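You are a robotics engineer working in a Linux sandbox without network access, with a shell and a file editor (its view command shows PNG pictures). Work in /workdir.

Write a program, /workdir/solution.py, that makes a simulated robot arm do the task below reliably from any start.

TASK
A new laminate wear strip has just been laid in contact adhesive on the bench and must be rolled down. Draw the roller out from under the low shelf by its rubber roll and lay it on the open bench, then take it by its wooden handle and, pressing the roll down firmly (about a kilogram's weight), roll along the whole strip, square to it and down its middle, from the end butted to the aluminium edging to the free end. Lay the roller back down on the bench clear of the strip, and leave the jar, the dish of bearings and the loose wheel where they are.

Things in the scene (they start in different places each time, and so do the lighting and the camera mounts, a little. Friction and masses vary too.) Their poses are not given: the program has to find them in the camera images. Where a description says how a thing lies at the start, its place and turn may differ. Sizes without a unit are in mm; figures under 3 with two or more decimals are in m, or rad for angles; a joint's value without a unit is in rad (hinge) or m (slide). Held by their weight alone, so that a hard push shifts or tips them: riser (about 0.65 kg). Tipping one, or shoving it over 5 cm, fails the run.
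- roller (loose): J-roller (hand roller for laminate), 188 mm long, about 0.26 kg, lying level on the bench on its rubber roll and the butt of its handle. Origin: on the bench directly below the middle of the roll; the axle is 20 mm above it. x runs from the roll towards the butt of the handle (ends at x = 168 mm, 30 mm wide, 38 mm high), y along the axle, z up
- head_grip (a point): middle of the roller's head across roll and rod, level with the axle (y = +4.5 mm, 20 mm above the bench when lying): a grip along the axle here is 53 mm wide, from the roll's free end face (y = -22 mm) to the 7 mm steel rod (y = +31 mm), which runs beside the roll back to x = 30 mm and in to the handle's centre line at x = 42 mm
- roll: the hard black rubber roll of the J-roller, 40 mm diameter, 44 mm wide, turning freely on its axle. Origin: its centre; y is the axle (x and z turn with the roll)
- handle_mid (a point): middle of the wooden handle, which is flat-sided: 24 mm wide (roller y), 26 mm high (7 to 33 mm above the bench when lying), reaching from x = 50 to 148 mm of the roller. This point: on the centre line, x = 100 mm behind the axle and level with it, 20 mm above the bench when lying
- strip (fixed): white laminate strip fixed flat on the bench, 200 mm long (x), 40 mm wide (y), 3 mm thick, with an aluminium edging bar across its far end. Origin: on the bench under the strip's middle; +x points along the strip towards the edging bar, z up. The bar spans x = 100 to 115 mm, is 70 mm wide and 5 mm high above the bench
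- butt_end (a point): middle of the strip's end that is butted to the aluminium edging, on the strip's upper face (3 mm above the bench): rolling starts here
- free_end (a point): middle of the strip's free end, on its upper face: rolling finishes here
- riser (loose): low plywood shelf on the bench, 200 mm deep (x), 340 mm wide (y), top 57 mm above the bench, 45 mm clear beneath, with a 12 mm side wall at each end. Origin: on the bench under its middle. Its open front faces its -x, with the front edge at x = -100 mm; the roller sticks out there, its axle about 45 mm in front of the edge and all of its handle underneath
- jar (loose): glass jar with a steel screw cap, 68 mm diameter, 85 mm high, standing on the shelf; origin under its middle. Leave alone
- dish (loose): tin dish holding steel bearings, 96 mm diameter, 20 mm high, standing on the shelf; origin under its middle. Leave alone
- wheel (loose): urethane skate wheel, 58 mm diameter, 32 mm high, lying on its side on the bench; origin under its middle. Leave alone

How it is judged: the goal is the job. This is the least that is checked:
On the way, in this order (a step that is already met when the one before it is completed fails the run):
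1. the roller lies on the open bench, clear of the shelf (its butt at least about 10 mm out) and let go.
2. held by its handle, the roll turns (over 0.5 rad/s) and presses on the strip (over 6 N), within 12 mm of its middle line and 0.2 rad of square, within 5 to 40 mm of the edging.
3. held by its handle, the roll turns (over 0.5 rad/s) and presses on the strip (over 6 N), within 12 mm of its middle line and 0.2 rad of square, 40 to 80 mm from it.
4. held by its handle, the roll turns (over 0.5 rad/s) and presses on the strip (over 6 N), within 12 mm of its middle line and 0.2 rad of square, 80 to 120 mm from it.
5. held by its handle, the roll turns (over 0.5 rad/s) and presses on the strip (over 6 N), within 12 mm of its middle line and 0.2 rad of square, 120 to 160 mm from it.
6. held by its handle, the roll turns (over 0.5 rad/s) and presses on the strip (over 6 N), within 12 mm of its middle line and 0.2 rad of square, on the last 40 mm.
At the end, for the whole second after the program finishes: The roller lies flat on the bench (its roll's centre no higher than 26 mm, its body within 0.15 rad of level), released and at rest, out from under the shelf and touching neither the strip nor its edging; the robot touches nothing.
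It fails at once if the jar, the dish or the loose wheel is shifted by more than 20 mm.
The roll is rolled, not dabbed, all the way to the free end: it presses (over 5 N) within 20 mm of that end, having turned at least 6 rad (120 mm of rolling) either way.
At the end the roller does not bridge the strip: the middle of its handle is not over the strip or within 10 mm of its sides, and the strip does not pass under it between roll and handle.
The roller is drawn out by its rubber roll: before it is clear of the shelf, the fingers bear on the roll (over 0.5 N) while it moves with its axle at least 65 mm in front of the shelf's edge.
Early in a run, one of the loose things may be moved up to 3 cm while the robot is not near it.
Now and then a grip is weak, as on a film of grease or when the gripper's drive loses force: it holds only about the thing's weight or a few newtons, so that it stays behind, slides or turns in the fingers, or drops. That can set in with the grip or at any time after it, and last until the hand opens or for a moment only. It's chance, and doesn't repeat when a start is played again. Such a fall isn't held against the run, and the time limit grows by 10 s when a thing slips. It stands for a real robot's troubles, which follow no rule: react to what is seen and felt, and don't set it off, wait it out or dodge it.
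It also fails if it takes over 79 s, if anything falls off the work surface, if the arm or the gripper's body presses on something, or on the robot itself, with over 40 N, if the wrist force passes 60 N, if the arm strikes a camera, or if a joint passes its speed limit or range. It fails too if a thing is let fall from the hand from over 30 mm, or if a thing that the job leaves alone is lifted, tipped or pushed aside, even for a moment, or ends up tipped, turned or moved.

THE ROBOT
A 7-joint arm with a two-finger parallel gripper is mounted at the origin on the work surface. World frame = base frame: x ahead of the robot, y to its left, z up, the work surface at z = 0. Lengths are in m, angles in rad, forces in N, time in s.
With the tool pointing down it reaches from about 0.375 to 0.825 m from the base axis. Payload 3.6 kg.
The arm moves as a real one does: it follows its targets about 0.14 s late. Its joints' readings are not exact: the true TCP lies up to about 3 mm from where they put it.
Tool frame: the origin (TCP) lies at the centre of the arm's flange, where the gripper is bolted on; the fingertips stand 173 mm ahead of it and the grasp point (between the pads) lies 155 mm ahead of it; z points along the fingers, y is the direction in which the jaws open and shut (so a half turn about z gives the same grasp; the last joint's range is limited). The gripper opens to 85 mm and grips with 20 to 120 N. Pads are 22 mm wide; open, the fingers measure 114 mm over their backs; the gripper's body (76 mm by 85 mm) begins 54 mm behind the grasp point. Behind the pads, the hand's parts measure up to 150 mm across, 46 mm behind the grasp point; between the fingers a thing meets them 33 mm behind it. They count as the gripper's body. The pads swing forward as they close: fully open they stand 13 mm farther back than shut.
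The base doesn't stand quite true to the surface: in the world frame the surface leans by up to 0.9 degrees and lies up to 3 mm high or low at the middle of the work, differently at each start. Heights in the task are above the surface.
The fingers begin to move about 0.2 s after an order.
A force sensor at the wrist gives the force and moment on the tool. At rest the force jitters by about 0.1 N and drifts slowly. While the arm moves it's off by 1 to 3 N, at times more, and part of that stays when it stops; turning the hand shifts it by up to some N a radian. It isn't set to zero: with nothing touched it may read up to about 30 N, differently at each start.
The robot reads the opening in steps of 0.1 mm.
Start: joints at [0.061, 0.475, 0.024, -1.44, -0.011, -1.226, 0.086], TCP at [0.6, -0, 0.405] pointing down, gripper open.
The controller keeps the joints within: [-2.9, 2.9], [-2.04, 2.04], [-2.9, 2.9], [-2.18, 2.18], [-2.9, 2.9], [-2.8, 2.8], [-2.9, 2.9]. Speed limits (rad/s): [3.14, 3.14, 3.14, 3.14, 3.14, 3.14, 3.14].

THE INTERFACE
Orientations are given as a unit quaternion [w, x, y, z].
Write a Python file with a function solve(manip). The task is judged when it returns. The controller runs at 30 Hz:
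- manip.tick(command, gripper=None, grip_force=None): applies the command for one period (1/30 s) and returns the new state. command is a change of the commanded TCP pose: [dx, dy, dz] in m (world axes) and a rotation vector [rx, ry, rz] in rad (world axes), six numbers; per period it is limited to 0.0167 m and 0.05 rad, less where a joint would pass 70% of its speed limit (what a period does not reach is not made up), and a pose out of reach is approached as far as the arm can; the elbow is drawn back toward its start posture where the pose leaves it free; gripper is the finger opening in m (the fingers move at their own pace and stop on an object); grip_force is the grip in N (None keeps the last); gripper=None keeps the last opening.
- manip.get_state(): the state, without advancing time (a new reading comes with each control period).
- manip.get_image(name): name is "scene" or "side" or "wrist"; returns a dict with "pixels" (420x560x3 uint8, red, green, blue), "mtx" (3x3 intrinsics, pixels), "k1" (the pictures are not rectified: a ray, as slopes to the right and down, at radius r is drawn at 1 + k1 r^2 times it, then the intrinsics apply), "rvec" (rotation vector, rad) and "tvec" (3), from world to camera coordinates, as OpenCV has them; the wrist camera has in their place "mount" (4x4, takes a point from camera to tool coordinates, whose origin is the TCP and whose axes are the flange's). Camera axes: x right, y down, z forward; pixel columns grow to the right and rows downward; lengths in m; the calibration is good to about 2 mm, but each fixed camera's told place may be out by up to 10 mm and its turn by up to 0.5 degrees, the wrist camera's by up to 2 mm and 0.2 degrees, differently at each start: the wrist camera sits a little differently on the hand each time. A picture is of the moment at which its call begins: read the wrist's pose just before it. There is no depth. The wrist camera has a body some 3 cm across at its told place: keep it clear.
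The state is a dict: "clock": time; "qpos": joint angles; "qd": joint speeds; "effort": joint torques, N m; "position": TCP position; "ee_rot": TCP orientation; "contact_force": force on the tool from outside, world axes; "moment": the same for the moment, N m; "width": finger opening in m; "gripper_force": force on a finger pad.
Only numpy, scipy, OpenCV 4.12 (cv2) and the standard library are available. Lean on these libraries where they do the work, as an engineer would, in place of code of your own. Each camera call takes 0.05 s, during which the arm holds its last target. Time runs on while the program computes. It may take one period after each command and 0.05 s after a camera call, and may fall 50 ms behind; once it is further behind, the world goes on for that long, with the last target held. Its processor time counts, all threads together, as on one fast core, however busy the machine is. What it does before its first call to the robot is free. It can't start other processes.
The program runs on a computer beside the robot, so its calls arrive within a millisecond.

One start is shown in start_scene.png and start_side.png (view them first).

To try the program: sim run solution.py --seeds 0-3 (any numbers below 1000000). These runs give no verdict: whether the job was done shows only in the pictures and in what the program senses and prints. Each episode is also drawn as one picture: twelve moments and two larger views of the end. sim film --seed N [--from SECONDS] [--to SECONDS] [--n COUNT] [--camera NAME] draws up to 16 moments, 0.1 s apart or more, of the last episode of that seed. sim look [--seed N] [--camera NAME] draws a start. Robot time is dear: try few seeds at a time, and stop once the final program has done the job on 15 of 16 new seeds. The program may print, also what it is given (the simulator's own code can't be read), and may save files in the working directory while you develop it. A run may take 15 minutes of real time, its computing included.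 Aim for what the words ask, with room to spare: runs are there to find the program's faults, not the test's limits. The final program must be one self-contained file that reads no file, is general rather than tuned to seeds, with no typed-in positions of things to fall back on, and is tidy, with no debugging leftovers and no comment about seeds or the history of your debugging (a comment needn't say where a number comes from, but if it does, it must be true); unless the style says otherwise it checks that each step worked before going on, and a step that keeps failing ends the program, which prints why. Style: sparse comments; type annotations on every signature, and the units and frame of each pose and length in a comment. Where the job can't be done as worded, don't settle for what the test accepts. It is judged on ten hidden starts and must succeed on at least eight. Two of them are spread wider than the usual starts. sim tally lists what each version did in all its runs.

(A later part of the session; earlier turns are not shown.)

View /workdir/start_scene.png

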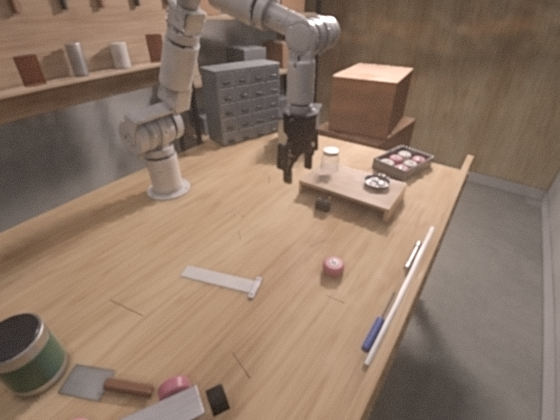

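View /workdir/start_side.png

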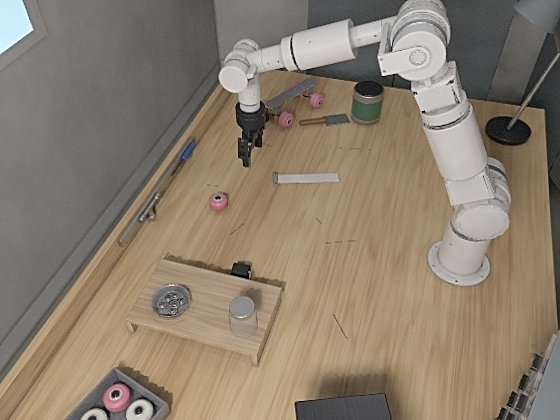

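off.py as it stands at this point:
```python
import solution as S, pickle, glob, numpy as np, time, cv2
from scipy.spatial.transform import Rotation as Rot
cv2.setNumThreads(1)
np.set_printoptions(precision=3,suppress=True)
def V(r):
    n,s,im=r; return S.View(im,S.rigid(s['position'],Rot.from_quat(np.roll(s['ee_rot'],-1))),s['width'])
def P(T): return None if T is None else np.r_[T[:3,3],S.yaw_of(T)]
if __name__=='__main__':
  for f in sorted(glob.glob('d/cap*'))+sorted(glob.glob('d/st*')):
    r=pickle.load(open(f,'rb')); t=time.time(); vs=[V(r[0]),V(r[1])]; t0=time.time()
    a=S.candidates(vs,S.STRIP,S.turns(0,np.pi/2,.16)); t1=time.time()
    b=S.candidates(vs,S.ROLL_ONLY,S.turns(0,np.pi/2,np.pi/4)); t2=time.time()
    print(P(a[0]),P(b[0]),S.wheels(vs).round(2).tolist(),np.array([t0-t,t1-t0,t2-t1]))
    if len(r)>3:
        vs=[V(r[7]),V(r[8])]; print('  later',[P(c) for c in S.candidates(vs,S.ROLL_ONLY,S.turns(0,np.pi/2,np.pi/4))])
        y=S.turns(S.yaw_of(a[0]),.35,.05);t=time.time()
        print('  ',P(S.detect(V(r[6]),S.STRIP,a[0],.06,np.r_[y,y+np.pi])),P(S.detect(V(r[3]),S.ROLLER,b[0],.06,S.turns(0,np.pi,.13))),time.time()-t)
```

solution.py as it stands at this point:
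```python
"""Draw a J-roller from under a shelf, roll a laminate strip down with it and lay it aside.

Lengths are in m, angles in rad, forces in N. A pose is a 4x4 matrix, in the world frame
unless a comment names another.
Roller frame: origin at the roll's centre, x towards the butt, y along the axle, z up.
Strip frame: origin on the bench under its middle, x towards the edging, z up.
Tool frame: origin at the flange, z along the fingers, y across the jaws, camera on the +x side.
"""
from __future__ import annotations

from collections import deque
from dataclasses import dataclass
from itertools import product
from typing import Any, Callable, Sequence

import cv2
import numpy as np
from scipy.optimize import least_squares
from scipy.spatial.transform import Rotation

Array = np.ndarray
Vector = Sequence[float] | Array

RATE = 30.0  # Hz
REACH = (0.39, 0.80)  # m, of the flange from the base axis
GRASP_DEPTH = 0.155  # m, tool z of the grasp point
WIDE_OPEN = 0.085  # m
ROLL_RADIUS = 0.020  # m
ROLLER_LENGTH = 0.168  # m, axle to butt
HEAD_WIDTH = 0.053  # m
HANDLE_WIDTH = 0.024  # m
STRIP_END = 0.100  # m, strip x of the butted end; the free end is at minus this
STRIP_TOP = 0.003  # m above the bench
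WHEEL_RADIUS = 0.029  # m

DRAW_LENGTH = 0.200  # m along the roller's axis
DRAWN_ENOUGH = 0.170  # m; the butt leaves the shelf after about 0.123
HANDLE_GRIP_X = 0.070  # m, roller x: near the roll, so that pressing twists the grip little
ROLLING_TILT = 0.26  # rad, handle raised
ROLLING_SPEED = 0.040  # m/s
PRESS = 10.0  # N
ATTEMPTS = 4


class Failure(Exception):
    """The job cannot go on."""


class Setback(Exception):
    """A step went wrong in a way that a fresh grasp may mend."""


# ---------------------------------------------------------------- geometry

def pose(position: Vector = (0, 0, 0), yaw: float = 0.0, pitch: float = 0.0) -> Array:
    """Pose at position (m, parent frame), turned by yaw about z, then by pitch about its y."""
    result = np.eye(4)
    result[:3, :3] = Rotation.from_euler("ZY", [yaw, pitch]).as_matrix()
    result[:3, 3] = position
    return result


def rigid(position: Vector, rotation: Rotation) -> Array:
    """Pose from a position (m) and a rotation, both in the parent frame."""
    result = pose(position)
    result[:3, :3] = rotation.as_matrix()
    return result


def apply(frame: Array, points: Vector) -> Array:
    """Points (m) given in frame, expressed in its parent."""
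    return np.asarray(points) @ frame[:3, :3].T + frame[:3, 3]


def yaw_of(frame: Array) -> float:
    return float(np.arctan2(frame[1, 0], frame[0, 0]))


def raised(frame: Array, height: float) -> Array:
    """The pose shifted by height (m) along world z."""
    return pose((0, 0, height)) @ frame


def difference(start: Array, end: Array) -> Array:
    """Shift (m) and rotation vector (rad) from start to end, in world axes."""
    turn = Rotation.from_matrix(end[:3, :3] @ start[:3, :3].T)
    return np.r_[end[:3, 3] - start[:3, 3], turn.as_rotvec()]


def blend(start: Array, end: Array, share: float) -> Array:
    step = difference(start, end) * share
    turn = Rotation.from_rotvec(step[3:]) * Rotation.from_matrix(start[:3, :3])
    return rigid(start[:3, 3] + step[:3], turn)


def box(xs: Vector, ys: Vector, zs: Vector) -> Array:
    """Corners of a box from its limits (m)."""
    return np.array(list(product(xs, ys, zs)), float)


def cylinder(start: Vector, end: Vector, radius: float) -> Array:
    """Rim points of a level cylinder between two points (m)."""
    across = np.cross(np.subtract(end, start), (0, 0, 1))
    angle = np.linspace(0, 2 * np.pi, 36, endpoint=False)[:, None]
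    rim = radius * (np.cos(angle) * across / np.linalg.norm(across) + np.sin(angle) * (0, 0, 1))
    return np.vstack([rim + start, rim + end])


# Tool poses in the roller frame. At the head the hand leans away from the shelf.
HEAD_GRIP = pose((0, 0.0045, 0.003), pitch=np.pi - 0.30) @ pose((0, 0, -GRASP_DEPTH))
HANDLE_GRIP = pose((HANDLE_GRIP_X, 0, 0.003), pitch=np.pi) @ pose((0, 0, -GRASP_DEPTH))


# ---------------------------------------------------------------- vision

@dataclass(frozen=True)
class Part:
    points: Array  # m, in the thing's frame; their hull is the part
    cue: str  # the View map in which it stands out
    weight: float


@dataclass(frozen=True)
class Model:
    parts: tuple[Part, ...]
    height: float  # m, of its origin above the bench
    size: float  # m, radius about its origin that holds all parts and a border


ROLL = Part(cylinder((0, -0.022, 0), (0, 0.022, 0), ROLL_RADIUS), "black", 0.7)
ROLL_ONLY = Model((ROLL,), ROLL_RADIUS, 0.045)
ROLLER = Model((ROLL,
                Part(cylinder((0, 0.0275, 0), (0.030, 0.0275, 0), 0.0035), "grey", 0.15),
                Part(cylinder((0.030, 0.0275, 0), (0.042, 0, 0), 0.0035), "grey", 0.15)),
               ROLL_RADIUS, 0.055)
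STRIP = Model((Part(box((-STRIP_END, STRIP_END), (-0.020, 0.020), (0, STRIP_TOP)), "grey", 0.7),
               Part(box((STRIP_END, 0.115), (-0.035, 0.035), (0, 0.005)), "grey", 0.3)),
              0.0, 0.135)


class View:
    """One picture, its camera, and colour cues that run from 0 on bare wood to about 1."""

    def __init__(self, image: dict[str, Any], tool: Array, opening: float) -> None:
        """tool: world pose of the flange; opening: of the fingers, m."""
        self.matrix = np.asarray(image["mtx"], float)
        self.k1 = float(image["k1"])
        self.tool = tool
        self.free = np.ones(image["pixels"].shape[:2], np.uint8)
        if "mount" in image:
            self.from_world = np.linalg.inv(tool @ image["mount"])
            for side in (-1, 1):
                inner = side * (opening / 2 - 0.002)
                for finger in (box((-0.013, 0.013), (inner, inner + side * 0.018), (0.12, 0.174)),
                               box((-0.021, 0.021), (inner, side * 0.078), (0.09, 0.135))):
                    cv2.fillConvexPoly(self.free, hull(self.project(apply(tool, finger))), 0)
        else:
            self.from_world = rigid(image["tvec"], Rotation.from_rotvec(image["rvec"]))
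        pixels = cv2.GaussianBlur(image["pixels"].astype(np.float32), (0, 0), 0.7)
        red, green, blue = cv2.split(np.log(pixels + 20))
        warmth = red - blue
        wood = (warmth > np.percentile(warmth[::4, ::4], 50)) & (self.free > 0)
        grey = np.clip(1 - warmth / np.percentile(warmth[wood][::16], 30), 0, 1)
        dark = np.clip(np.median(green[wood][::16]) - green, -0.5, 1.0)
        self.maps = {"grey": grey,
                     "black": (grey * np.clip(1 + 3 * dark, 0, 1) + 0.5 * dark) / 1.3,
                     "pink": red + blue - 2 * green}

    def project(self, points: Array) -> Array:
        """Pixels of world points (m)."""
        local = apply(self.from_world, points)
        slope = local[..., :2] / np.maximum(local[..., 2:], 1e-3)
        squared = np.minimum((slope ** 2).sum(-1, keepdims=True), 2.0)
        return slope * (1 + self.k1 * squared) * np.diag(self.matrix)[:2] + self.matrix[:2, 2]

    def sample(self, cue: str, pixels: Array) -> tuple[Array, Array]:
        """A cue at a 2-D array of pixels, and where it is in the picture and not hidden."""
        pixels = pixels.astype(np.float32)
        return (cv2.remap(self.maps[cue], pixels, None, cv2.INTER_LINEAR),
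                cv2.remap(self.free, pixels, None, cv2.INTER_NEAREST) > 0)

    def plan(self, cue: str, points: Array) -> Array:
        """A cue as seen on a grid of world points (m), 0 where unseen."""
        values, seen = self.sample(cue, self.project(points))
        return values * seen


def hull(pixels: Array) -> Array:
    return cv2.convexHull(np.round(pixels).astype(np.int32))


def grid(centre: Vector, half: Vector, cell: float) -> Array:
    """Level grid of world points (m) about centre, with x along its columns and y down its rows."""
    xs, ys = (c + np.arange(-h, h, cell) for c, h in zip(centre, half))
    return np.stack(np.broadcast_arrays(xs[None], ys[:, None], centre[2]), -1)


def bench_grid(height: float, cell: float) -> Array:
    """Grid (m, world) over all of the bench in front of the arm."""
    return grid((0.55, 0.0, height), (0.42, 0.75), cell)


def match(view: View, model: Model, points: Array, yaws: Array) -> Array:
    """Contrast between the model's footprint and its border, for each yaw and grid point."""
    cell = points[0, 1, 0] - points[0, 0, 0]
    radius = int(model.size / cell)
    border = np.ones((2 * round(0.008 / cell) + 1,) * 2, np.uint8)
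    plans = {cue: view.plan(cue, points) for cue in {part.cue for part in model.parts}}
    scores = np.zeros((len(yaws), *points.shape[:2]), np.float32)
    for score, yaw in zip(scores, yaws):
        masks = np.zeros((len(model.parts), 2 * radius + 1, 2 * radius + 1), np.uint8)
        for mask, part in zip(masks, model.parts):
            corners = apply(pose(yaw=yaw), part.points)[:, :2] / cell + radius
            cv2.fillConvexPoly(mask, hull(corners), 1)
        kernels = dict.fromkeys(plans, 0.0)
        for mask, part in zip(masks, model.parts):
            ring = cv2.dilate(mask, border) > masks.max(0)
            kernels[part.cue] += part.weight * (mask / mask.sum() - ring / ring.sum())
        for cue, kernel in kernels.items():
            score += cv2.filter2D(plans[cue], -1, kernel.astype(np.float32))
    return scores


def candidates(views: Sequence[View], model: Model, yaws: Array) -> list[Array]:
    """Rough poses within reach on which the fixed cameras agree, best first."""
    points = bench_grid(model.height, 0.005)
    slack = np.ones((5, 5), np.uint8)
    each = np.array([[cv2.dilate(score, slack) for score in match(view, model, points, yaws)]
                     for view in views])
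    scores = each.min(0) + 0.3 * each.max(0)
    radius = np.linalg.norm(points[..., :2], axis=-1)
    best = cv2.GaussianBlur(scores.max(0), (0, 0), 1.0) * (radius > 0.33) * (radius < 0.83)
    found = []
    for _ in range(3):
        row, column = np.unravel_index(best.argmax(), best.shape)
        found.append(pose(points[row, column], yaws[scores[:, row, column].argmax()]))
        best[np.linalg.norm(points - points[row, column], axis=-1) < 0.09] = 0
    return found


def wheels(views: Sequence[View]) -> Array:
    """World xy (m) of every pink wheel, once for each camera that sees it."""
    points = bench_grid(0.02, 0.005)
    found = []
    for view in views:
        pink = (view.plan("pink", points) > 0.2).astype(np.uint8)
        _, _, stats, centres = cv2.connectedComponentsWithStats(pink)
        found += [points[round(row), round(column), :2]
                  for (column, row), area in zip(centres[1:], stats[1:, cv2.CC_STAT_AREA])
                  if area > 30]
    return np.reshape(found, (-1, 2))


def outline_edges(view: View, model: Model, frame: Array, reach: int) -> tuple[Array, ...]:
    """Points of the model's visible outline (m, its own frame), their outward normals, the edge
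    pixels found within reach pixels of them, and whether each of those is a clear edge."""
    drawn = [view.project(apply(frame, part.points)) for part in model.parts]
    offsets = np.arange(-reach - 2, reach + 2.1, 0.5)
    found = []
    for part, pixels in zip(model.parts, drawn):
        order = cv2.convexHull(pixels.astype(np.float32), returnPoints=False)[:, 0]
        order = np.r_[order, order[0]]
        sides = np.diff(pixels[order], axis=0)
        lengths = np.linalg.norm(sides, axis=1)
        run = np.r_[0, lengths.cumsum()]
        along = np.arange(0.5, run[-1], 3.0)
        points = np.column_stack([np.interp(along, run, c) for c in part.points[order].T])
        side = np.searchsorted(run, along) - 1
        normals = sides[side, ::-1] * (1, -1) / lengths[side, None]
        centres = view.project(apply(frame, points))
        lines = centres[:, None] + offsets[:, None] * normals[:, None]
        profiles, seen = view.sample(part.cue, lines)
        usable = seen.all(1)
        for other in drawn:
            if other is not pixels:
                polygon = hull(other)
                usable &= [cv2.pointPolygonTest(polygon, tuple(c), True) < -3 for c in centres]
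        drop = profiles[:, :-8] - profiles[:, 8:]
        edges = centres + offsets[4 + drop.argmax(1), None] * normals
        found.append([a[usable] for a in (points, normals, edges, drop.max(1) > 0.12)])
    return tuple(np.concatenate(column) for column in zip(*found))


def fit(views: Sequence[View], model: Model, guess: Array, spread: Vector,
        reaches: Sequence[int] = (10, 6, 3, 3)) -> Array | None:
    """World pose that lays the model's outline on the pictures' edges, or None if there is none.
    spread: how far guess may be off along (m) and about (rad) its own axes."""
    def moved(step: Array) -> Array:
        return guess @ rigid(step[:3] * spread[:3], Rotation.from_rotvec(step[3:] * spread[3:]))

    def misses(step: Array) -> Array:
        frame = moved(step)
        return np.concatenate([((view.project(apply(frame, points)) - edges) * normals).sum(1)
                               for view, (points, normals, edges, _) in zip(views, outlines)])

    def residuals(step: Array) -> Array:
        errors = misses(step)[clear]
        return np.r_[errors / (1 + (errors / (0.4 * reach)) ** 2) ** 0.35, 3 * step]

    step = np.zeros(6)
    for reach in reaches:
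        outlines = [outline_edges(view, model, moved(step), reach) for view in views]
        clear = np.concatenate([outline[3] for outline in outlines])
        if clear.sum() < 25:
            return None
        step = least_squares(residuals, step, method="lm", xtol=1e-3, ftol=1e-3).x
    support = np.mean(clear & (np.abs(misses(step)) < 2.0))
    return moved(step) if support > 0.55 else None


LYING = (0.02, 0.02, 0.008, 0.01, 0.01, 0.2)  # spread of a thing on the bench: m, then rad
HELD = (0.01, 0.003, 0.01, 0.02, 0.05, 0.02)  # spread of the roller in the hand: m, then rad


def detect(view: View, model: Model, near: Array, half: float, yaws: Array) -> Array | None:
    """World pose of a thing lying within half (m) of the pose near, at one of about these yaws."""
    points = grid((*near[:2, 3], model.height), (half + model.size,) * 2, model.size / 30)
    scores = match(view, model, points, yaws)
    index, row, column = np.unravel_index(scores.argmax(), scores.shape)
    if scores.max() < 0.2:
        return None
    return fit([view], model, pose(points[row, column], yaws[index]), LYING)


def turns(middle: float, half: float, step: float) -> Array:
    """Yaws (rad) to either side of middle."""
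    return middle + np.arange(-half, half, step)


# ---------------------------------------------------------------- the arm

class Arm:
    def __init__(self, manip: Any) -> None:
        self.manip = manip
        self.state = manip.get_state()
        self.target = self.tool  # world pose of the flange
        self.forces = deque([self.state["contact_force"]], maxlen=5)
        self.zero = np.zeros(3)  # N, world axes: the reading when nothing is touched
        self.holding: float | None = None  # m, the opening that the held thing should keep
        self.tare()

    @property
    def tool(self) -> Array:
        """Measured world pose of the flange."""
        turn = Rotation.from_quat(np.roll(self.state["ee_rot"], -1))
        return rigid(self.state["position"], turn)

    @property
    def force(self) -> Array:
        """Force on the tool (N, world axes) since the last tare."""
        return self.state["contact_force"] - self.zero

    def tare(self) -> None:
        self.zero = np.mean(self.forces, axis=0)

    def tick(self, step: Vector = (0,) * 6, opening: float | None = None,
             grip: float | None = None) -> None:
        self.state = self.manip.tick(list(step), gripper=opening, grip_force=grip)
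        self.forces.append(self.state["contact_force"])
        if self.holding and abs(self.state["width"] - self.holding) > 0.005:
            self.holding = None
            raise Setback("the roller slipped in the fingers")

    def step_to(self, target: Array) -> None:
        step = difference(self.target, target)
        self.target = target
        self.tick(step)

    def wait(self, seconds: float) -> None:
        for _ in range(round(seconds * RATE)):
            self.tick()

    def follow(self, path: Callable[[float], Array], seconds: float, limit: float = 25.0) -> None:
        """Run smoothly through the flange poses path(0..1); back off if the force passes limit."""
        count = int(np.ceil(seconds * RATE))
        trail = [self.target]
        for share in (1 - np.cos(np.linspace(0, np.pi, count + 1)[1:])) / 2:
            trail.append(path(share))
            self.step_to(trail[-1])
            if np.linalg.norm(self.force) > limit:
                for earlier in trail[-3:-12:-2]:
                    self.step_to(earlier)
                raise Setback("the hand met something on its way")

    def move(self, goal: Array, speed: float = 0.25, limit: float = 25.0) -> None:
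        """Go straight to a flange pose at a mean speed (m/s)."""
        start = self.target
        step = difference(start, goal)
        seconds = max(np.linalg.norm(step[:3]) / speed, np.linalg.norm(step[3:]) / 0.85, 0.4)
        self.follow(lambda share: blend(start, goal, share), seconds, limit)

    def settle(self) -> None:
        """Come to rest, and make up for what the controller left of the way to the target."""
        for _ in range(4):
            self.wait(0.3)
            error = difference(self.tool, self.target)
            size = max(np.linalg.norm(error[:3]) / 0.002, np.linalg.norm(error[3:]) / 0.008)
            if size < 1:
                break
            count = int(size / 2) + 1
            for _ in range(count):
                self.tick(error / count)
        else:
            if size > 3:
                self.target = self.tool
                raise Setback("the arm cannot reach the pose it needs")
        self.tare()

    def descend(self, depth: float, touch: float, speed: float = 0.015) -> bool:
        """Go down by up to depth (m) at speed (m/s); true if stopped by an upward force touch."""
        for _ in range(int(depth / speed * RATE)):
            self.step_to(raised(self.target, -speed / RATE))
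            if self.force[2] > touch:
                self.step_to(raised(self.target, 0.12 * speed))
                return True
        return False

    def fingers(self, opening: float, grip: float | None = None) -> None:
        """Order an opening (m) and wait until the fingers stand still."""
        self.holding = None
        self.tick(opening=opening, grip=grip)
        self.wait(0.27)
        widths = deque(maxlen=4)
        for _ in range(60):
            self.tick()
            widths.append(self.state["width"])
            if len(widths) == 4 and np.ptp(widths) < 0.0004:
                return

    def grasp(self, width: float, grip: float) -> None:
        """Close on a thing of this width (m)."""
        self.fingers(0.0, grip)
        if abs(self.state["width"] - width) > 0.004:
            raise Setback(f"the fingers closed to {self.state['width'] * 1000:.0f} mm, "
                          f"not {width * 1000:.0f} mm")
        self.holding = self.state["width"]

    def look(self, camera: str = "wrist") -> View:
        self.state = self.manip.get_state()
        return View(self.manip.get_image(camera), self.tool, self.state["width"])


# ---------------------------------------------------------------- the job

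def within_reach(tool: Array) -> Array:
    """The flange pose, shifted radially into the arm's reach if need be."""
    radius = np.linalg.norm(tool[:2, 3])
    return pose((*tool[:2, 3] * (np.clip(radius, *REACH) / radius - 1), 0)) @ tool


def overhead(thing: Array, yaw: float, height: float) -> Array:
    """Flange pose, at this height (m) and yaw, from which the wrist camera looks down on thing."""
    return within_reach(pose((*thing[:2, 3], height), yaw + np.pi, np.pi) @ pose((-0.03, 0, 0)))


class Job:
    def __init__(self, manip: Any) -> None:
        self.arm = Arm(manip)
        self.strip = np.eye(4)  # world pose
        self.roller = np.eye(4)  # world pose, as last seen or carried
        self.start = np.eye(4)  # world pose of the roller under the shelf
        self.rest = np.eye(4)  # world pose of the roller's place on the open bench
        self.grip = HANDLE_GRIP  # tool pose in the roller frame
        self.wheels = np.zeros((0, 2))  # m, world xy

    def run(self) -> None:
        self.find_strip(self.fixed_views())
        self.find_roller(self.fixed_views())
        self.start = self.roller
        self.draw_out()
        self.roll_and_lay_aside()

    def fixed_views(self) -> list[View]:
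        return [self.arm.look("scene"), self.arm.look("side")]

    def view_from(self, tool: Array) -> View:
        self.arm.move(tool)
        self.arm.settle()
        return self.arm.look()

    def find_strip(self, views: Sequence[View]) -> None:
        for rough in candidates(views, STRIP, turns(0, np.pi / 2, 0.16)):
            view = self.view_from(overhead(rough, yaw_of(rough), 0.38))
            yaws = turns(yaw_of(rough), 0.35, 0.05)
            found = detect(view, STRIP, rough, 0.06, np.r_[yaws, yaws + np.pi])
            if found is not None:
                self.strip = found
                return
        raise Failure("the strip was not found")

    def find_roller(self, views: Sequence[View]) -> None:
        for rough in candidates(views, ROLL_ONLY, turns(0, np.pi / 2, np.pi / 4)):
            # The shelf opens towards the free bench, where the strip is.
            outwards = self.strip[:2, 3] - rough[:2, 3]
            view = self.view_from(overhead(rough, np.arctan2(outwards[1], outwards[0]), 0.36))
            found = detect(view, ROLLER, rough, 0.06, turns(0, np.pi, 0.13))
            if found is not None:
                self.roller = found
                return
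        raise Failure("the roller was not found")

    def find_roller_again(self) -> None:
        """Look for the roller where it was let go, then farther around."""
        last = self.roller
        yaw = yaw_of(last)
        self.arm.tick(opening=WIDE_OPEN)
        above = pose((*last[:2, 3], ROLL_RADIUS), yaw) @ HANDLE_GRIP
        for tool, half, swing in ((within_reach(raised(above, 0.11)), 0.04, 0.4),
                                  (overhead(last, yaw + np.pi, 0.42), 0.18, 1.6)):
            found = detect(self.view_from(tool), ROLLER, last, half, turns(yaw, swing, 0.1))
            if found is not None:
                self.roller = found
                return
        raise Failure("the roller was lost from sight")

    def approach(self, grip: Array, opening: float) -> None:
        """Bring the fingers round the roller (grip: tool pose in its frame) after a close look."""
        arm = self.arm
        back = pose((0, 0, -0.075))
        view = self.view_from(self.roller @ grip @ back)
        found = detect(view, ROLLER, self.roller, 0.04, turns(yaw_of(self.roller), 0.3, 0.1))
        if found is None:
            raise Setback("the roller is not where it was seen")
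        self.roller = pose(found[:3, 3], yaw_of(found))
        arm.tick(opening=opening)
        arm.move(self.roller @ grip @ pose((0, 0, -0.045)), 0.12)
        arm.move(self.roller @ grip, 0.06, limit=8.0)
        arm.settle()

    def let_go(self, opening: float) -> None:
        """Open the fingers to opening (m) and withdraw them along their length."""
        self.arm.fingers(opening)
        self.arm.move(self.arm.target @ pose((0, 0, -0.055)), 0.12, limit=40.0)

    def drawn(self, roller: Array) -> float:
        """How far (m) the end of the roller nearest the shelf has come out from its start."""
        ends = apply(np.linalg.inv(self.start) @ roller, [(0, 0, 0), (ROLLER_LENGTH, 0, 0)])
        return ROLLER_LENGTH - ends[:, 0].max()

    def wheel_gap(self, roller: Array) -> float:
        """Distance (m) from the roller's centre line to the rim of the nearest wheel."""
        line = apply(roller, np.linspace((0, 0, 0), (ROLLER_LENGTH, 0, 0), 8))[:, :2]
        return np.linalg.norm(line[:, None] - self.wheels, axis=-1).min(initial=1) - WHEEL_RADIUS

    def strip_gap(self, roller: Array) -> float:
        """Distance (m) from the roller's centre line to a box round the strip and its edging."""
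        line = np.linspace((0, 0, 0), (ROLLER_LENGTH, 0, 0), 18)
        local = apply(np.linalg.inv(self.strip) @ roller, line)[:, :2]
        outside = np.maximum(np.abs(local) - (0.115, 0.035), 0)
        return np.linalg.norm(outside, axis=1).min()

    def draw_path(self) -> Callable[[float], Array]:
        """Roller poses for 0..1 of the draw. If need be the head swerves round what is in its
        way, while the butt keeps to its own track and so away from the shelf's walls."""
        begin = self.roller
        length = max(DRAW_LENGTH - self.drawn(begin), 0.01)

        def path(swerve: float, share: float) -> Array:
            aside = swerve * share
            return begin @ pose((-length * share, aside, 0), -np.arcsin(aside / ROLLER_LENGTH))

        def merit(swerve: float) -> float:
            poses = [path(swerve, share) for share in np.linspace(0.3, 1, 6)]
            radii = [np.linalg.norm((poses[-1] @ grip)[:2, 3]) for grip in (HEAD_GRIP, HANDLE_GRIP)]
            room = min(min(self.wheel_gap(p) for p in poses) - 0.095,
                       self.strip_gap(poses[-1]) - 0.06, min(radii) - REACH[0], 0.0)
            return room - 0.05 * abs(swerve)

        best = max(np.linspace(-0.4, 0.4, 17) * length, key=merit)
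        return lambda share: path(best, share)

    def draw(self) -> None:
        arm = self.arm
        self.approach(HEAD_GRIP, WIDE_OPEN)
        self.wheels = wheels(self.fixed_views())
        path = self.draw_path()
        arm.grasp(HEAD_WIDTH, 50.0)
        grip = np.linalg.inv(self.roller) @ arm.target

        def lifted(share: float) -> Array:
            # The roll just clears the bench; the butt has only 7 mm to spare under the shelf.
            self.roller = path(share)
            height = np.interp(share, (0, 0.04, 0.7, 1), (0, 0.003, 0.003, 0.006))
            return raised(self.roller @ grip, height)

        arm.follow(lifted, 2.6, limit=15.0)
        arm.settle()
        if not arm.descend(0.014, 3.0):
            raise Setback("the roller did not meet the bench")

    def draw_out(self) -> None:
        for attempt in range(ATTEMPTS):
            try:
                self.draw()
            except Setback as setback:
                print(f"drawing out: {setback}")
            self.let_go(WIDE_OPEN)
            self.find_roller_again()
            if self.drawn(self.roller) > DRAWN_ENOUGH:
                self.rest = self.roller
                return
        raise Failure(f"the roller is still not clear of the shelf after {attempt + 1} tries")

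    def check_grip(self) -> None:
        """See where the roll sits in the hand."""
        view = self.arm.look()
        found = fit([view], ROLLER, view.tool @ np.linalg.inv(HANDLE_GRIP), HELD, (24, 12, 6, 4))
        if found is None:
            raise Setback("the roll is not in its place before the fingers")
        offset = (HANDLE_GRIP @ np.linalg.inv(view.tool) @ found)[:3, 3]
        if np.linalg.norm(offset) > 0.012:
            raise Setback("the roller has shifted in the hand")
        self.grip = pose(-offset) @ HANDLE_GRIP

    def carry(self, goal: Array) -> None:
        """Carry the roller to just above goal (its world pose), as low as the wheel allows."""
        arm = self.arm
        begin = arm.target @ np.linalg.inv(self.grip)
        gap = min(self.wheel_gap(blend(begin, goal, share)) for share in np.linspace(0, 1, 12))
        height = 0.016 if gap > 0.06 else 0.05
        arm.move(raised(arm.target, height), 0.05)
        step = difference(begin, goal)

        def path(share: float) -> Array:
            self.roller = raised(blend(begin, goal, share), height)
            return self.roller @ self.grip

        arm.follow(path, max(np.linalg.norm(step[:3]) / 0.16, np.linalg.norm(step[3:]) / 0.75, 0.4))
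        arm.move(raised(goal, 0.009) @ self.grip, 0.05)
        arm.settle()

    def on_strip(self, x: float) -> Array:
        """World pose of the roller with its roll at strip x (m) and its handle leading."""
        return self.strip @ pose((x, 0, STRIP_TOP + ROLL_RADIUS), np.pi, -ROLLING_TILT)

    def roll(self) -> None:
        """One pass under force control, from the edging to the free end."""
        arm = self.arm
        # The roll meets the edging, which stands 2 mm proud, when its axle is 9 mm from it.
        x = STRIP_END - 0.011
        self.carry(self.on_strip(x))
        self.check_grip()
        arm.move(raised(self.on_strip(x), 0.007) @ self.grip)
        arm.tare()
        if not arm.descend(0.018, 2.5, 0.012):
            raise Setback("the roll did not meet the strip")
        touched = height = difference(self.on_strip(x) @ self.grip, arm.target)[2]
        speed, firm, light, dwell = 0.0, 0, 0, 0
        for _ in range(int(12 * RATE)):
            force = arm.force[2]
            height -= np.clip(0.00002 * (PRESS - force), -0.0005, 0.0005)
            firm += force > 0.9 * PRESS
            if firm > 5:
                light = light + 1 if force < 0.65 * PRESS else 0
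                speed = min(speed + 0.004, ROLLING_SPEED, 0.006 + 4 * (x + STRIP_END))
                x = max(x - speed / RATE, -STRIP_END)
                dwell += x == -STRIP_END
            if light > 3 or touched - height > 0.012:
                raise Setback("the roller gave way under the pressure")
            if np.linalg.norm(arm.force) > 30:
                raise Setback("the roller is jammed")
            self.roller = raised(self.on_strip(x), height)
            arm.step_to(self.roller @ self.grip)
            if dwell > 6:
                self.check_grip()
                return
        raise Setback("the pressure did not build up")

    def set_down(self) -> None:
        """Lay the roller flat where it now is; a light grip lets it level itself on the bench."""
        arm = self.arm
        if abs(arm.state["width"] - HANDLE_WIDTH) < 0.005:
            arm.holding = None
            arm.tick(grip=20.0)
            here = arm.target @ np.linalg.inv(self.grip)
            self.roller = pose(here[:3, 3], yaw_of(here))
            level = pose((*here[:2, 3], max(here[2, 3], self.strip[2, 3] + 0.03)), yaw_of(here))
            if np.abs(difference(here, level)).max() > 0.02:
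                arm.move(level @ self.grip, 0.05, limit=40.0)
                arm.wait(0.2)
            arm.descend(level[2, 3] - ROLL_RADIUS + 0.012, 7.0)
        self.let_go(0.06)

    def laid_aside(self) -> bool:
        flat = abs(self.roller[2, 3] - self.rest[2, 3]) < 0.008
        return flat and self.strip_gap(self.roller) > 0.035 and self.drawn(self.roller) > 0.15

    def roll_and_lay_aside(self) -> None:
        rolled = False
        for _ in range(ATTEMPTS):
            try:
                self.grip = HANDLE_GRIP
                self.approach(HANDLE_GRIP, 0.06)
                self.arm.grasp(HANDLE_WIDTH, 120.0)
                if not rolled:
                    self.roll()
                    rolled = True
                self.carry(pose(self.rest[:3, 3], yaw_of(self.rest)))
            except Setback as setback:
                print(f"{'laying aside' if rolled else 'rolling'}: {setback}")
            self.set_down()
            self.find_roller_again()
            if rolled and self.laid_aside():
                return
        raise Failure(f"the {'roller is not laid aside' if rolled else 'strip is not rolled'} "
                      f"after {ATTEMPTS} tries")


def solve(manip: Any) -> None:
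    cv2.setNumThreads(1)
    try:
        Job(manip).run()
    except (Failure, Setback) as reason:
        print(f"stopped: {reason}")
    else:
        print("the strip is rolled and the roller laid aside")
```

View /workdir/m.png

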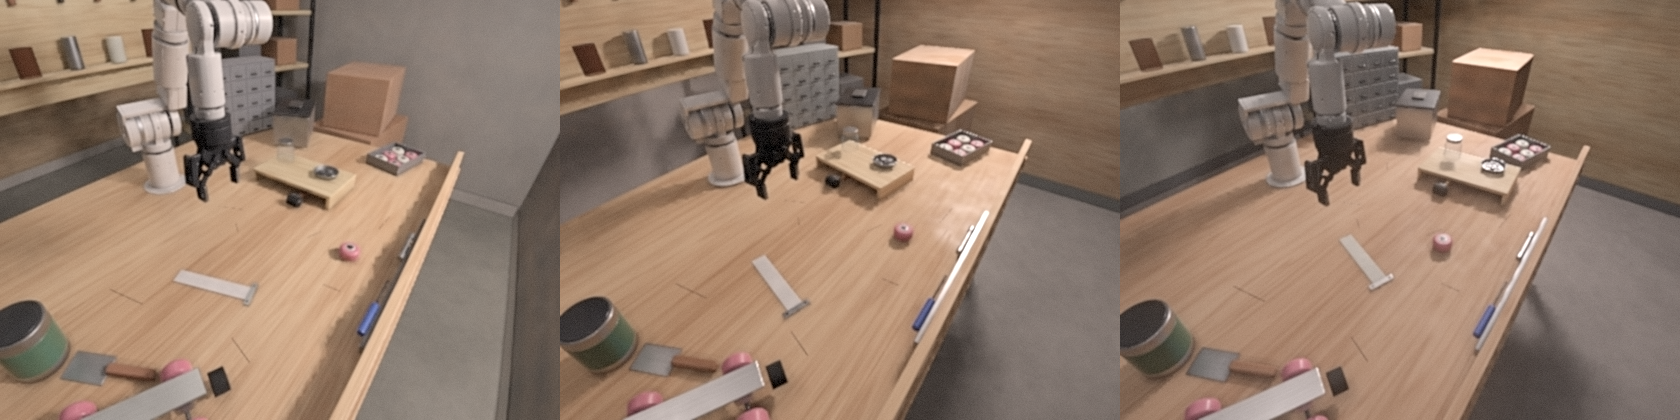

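```bash
cd /workdir; python3 - <<'E'
s=open('solution.py').read()
a=s.index("    radius = np.linalg.norm(points[..., :2], axis=-1)\n    best"); b=s.index("def wheels")
s=s[:a]+'''    best = cv2.GaussianBlur(scores.max(0), (0, 0), 1.0)
    radius = np.linalg.norm(points[..., :2], axis=-1)
    workable = (radius > 0.32) & (radius < REACH[1]) & (np.abs(points[..., 1]) < WORK_HALF_WIDTH)
    peaks = np.argwhere(workable & (best == cv2.dilate(best, np.ones((15, 15), np.uint8))))
    peaks = sorted(peaks, key=lambda peak: -best[tuple(peak)])[:3]
    print(np.round([best[tuple(p)] for p in peaks],2),end=' ')
    return [pose(points[row, column], yaws[scores[:, row, column].argmax()])
            for row, column in peaks]


'''+s[b:]
s=s.replace("GRASP_DEPTH = ","WORK_HALF_WIDTH = 0.46  # m, world y to either side within which things are sought\nGRASP_DEPTH = ",1)
s=s.replace("return grid((0.55, 0.0, height), (0.42, 0.75), cell)","return grid((0.55, 0.0, height), (0.37, WORK_HALF_WIDTH + 0.12), cell)")
open('solution.py','w').write(s)
E
sed -i 's/,S.wheels(vs).round(2).tolist()//' off.py; python3 off.py; sed -i '/print(np.round/d' solution.py
cat > wrap.py <<'E'

import pickle as _p, time as _t, sys as _s
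_solve=solve
class _M:
    def __init__(s,m): s.m=m; s.log=[]; s.ims=[]; s.ev=[]
    def get_state(s): return s.m.get_state()
    def get_image(s,n):
        st=s.m.get_state(); im=s.m.get_image(n); s.ims.append((n,st,im)); return im
    def tick(s,c,gripper=None,grip_force=None):
        c,gripper,grip_force=_hook(s,c,gripper,grip_force)
        st=s.m.tick(c,gripper=gripper,grip_force=grip_force); s.log.append((c,st)); return st
def _hook(s,c,g,f): return c,g,f
#HOOK
def solve(manip):
    global fit
    np.set_printoptions(precision=4,suppress=True)
    m=_M(manip); fits=[]; _fit=fit
    def fit(v,mod,g,*a):
        r=_fit(v,mod,g,*a); fits.append((len(m.ims)-1,'STRIP' if mod is STRIP else 'ROLLER',g,r,a)); return r
    for n in 'find_strip find_roller draw find_roller_again check_grip carry roll set_down'.split():
        def w(f,n=n):
            def g(self,*a,**k):
                t0=manip.get_state()['clock']; m.ev.append((n,t0)); m.job=self
                try: return f(self,*a,**k)
                finally:
                    T=self.strip if n=='find_strip' else self.roller
                    x=(self.grip-HANDLE_GRIP)[:3,3]*1000 if n=='check_grip' else np.r_[T[:3,3],yaw_of(T)]
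                    print(f"{t0:5.1f}-{manip.get_state()['clock']:5.1f} {n}",x,round(manip.get_state()['width'],4))
            return g
        setattr(Job,n,w(getattr(Job,n)))
    try: _solve(m)
    finally:
        name=f'/workdir/d/run_{_t.time_ns()}.pkl'; print(name)
        j=m.job
        _p.dump(dict(log=m.log,ims=m.ims,ev=m.ev,fits=fits,strip=j.strip,roller=j.roller,start=j.start),open(name,'wb'))
E
cat solution.py wrap.py > dev.py; sim run dev.py --seeds 0-1
```

```text
[0.7  0.19 0.16] [0.35 0.15 0.14] [ 0.525 -0.27   0.     0.349] [0.5   0.16  0.02  0.785] [0.012 0.066 0.015]
[0.35 0.14 0.14]   later [array([0.5  , 0.16 , 0.02 , 0.785]), array([ 0.765,  0.035,  0.02 , -1.571]), array([ 0.625, -0.235,  0.02 ,  0.785])]
   [ 0.524 -0.267  0.004  0.319] [0.5   0.161 0.013 1.551] 0.15545439720153809
[0.65 0.19 0.16] [0.31 0.2  0.14] [ 0.535 -0.255  0.    -0.291] [0.39  0.19  0.02  0.785] [0.006 0.07  0.016]
[0.31 0.14 0.12]   later [array([0.39 , 0.19 , 0.02 , 0.785]), array([ 0.645, -0.285,  0.02 , -0.785]), array([ 0.74 ,  0.065,  0.02 , -0.785])]
   [ 0.534 -0.271 -0.002 -0.281] None 0.14963173866271973
[0.63 0.17 0.15] [0.21 0.12 0.11] [ 0.515 -0.15   0.    -0.291] [0.54  0.265 0.02  0.785] [0.006 0.067 0.016]
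[0.21 0.12 0.11]   later [array([0.54 , 0.265, 0.02 , 0.785]), array([0.54 , 0.365, 0.02 , 0.785]), array([ 0.69 ,  0.005,  0.02 , -0.785])]
   [ 0.526 -0.158  0.004 -0.334] [0.548 0.249 0.018 1.533] 0.15603399276733398
[0.6  0.17 0.17] [0.31 0.19 0.18] [ 0.545 -0.205  0.     0.029] [0.445 0.27  0.02  0.785] [0.005 0.066 0.015]
[0.68 0.18 0.17] [0.34 0.14 0.13] [ 0.53  -0.26   0.    -0.131] [0.445 0.135 0.02  0.785] [0.007 0.067 0.016]
[0.61 0.15 0.15] [0.19 0.11 0.11] [ 0.485 -0.285  0.    -0.131] [0.615 0.22  0.02  0.785] [0.006 0.069 0.016]
[0.63 0.15 0.12] [0.16 0.11 0.11] [ 0.54  -0.175  0.    -0.291] [0.495 0.295 0.02  0.785] [0.007 0.066 0.015]
[0.59 0.17 0.12] [0.17 0.14 0.09] [ 0.535 -0.25   0.     0.189] [0.52  0.26  0.02  0.785] [0.005 0.068 0.017]
[0.64 0.17 0.15] [0.22 0.14 0.14] [ 0.495 -0.295  0.    -0.131] [0.52  0.23  0.02  0.785] [0.006 0.07  0.015]
[0.54 0.17 0.14] [0.12 0.12 0.1 ] [ 0.465 -0.3    0.    -0.291] [0.505 0.2   0.02  0.785] [0.005 0.067 0.016]
[0.54 0.17 0.15] [0.28 0.13 0.12] [ 0.475 -0.26   0.     0.189] [0.53  0.325 0.02  0.785] [0.007 0.067 0.016]
[0.61 0.17 0.15] [0.23 0.15 0.12] [ 0.53  -0.3    0.    -0.291] [0.45  0.23  0.02  0.785] [0.007 0.068 0.016]
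[0.64 0.17 0.14] [0.2  0.15 0.1 ] [ 0.575 -0.14   0.    -0.131] [0.54  0.22  0.02  0.785] [0.007 0.068 0.016]
[0.57 0.18 0.11] [0.19 0.12 0.11] [ 0.605 -0.12   0.     0.189] [0.45  0.145 0.02  0.785] [0.008 0.069 0.016]
[0.71 0.17 0.16] [0.32 0.14 0.13] [ 0.57  -0.125  0.    -0.131] [0.405 0.315 0.02  0.785] [0.007 0.068 0.016]
[0.73 0.19 0.18] [0.36 0.1  0.1 ] [ 0.47  -0.22   0.    -0.291] [0.475 0.175 0.02  0.785] [0.007 0.07  0.016]
[0.56 0.18 0.17] [0.32 0.12 0.11] [ 0.56  -0.27   0.    -0.131] [0.5   0.25  0.02  0.785] [0.007 0.067 0.015]
[0.63 0.17 0.17] [0.32 0.16 0.16] [ 0.51  -0.145  0.    -0.131] [0.49  0.21  0.02  0.785] [0.005 0.067 0.015]
[0.54 0.12 0.11] [0.22 0.1  0.1 ] [ 0.41  -0.305  0.    -0.291] [0.62  0.3   0.02  0.785] [0.005 0.066 0.015]
seed 0: ran (60.87 s, 0.23 s of it while the program computed)
  peaks (forces smoothed over 0.04 s; joint_speed as a share of its limit): {'wrist_N': 14.78, 'joint_speed': 0.59}
  printed:
      0.1-  1.3 find_strip [ 0.505  -0.1504  0.0085 -0.3321] 0.0855
      1.4-  4.0 find_roller [0.553  0.2481 0.0194 1.5392] 0.0855
      4.0- 10.8 draw [0.548  0.0482 0.0217 1.5514] 0.0512
     11.8- 13.2 find_roller_again [0.5501 0.0443 0.0184 1.5324] 0.0851
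     16.3- 19.8 carry [ 0.5892 -0.1794  0.0475  2.8096] 0.022
     19.8- 19.9 check_grip [ 1.4305 -0.2448  3.9271] 0.022
     16.3- 21.7 roll [ 0.5892 -0.1794  0.0475  2.8096] 0.022
    rolling: the roll did not meet the strip
     21.7- 25.3 set_down [ 0.5892 -0.1794  0.0209  2.8096] 0.0599
     25.3- 26.1 find_roller_again [ 0.5894 -0.179   0.0188  2.8129] 0.0851
     28.9- 31.1 carry [ 0.5892 -0.1794  0.0475  2.8096] 0.0224
     31.1- 31.1 check_grip [ 0.564  -0.2625 -1.4182] 0.0224
     28.9- 33.0 roll [ 0.5892 -0.1794  0.0475  2.8096] 0.0224
    rolling: the roll did not meet the strip
     33.0- 36.4 set_down [ 0.5892 -0.1794  0.0209  2.8096] 0.0599
     36.4- 37.2 find_roller_again [ 0.5886 -0.1791  0.0188  2.811 ] 0.0851
     40.0- 42.2 carry [ 0.5892 -0.1794  0.0475  2.8096] 0.0224
     42.2- 42.2 check_grip [ 0.6626 -0.1426 -2.0609] 0.0224
     40.0- 44.1 roll [ 0.5892 -0.1794  0.0475  2.8096] 0.0224
    rolling: the roll did not meet the strip
     44.1- 47.6 set_down [ 0.5892 -0.1794  0.0209  2.8096] 0.0599
     47.6- 48.4 find_roller_again [ 0.589  -0.1794  0.0186  2.8122] 0.0851
     51.2- 53.3 carry [ 0.5892 -0.1794  0.0475  2.8096] 0.0224
     53.3- 53.4 check_grip [ 0.194  -0.101  -1.3172] 0.0224
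     51.2- 55.2 roll [ 0.5892 -0.1794  0.0475  2.8096] 0.0224
    rolling: the roll did not meet the strip
     55.2- 58.7 set_down [ 0.5892 -0.1794  0.0209  2.8096] 0.0599
     58.7- 59.5 find_roller_again [ 0.5886 -0.1793  0.0186  2.8125] 0.0851
    stopped: the strip is not rolled after 4 tries
    /workdir/d/run_1799214540244330122.pkl
seed 1: ran (32.24 s, 0.17 s of it while the program computed)
  peaks (forces smoothed over 0.04 s; joint_speed as a share of its limit): {'wrist_N': 17.96, 'joint_speed': 0.62}
  printed:
      0.1-  2.1 find_strip [ 0.523  -0.2676  0.0035  0.3184] 0.0855
      2.2-  5.5 find_roller [0.5054 0.1623 0.0118 1.5432] 0.0855
      5.5- 10.0 draw [0.5051 0.1625 0.0173 1.5311] 0.0513
    drawing out: the hand met something on its way
     11.1- 12.4 find_roller_again [0.5071 0.1603 0.0139 1.5531] 0.0851
     12.4- 16.2 draw [0.5064 0.1634 0.0165 1.532 ] 0.0513
    drawing out: the hand met something on its way
     17.2- 18.5 find_roller_again [0.5084 0.1604 0.0141 1.5457] 0.0851
     18.5- 22.4 draw [0.5082 0.1642 0.0156 1.5356] 0.0513
    drawing out: the hand met something on its way
     23.4- 24.7 find_roller_again [0.511  0.1606 0.0142 1.549 ] 0.0851
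     24.7- 28.6 draw [0.5105 0.1641 0.0161 1.5452] 0.0512
    drawing out: the hand met something on its way
     29.6- 30.9 find_roller_again [0.5129 0.1609 0.0141 1.549 ] 0.0851
    stopped: the roller is still not clear of the shelf after 4 tries
    /workdir/d/run_1799214515884139629.pkl
seed 0 drawn, picture: /workdir/pics/film_21_0.png
seed 1 drawn, picture: /workdir/pics/film_21_1.png
2 run
```

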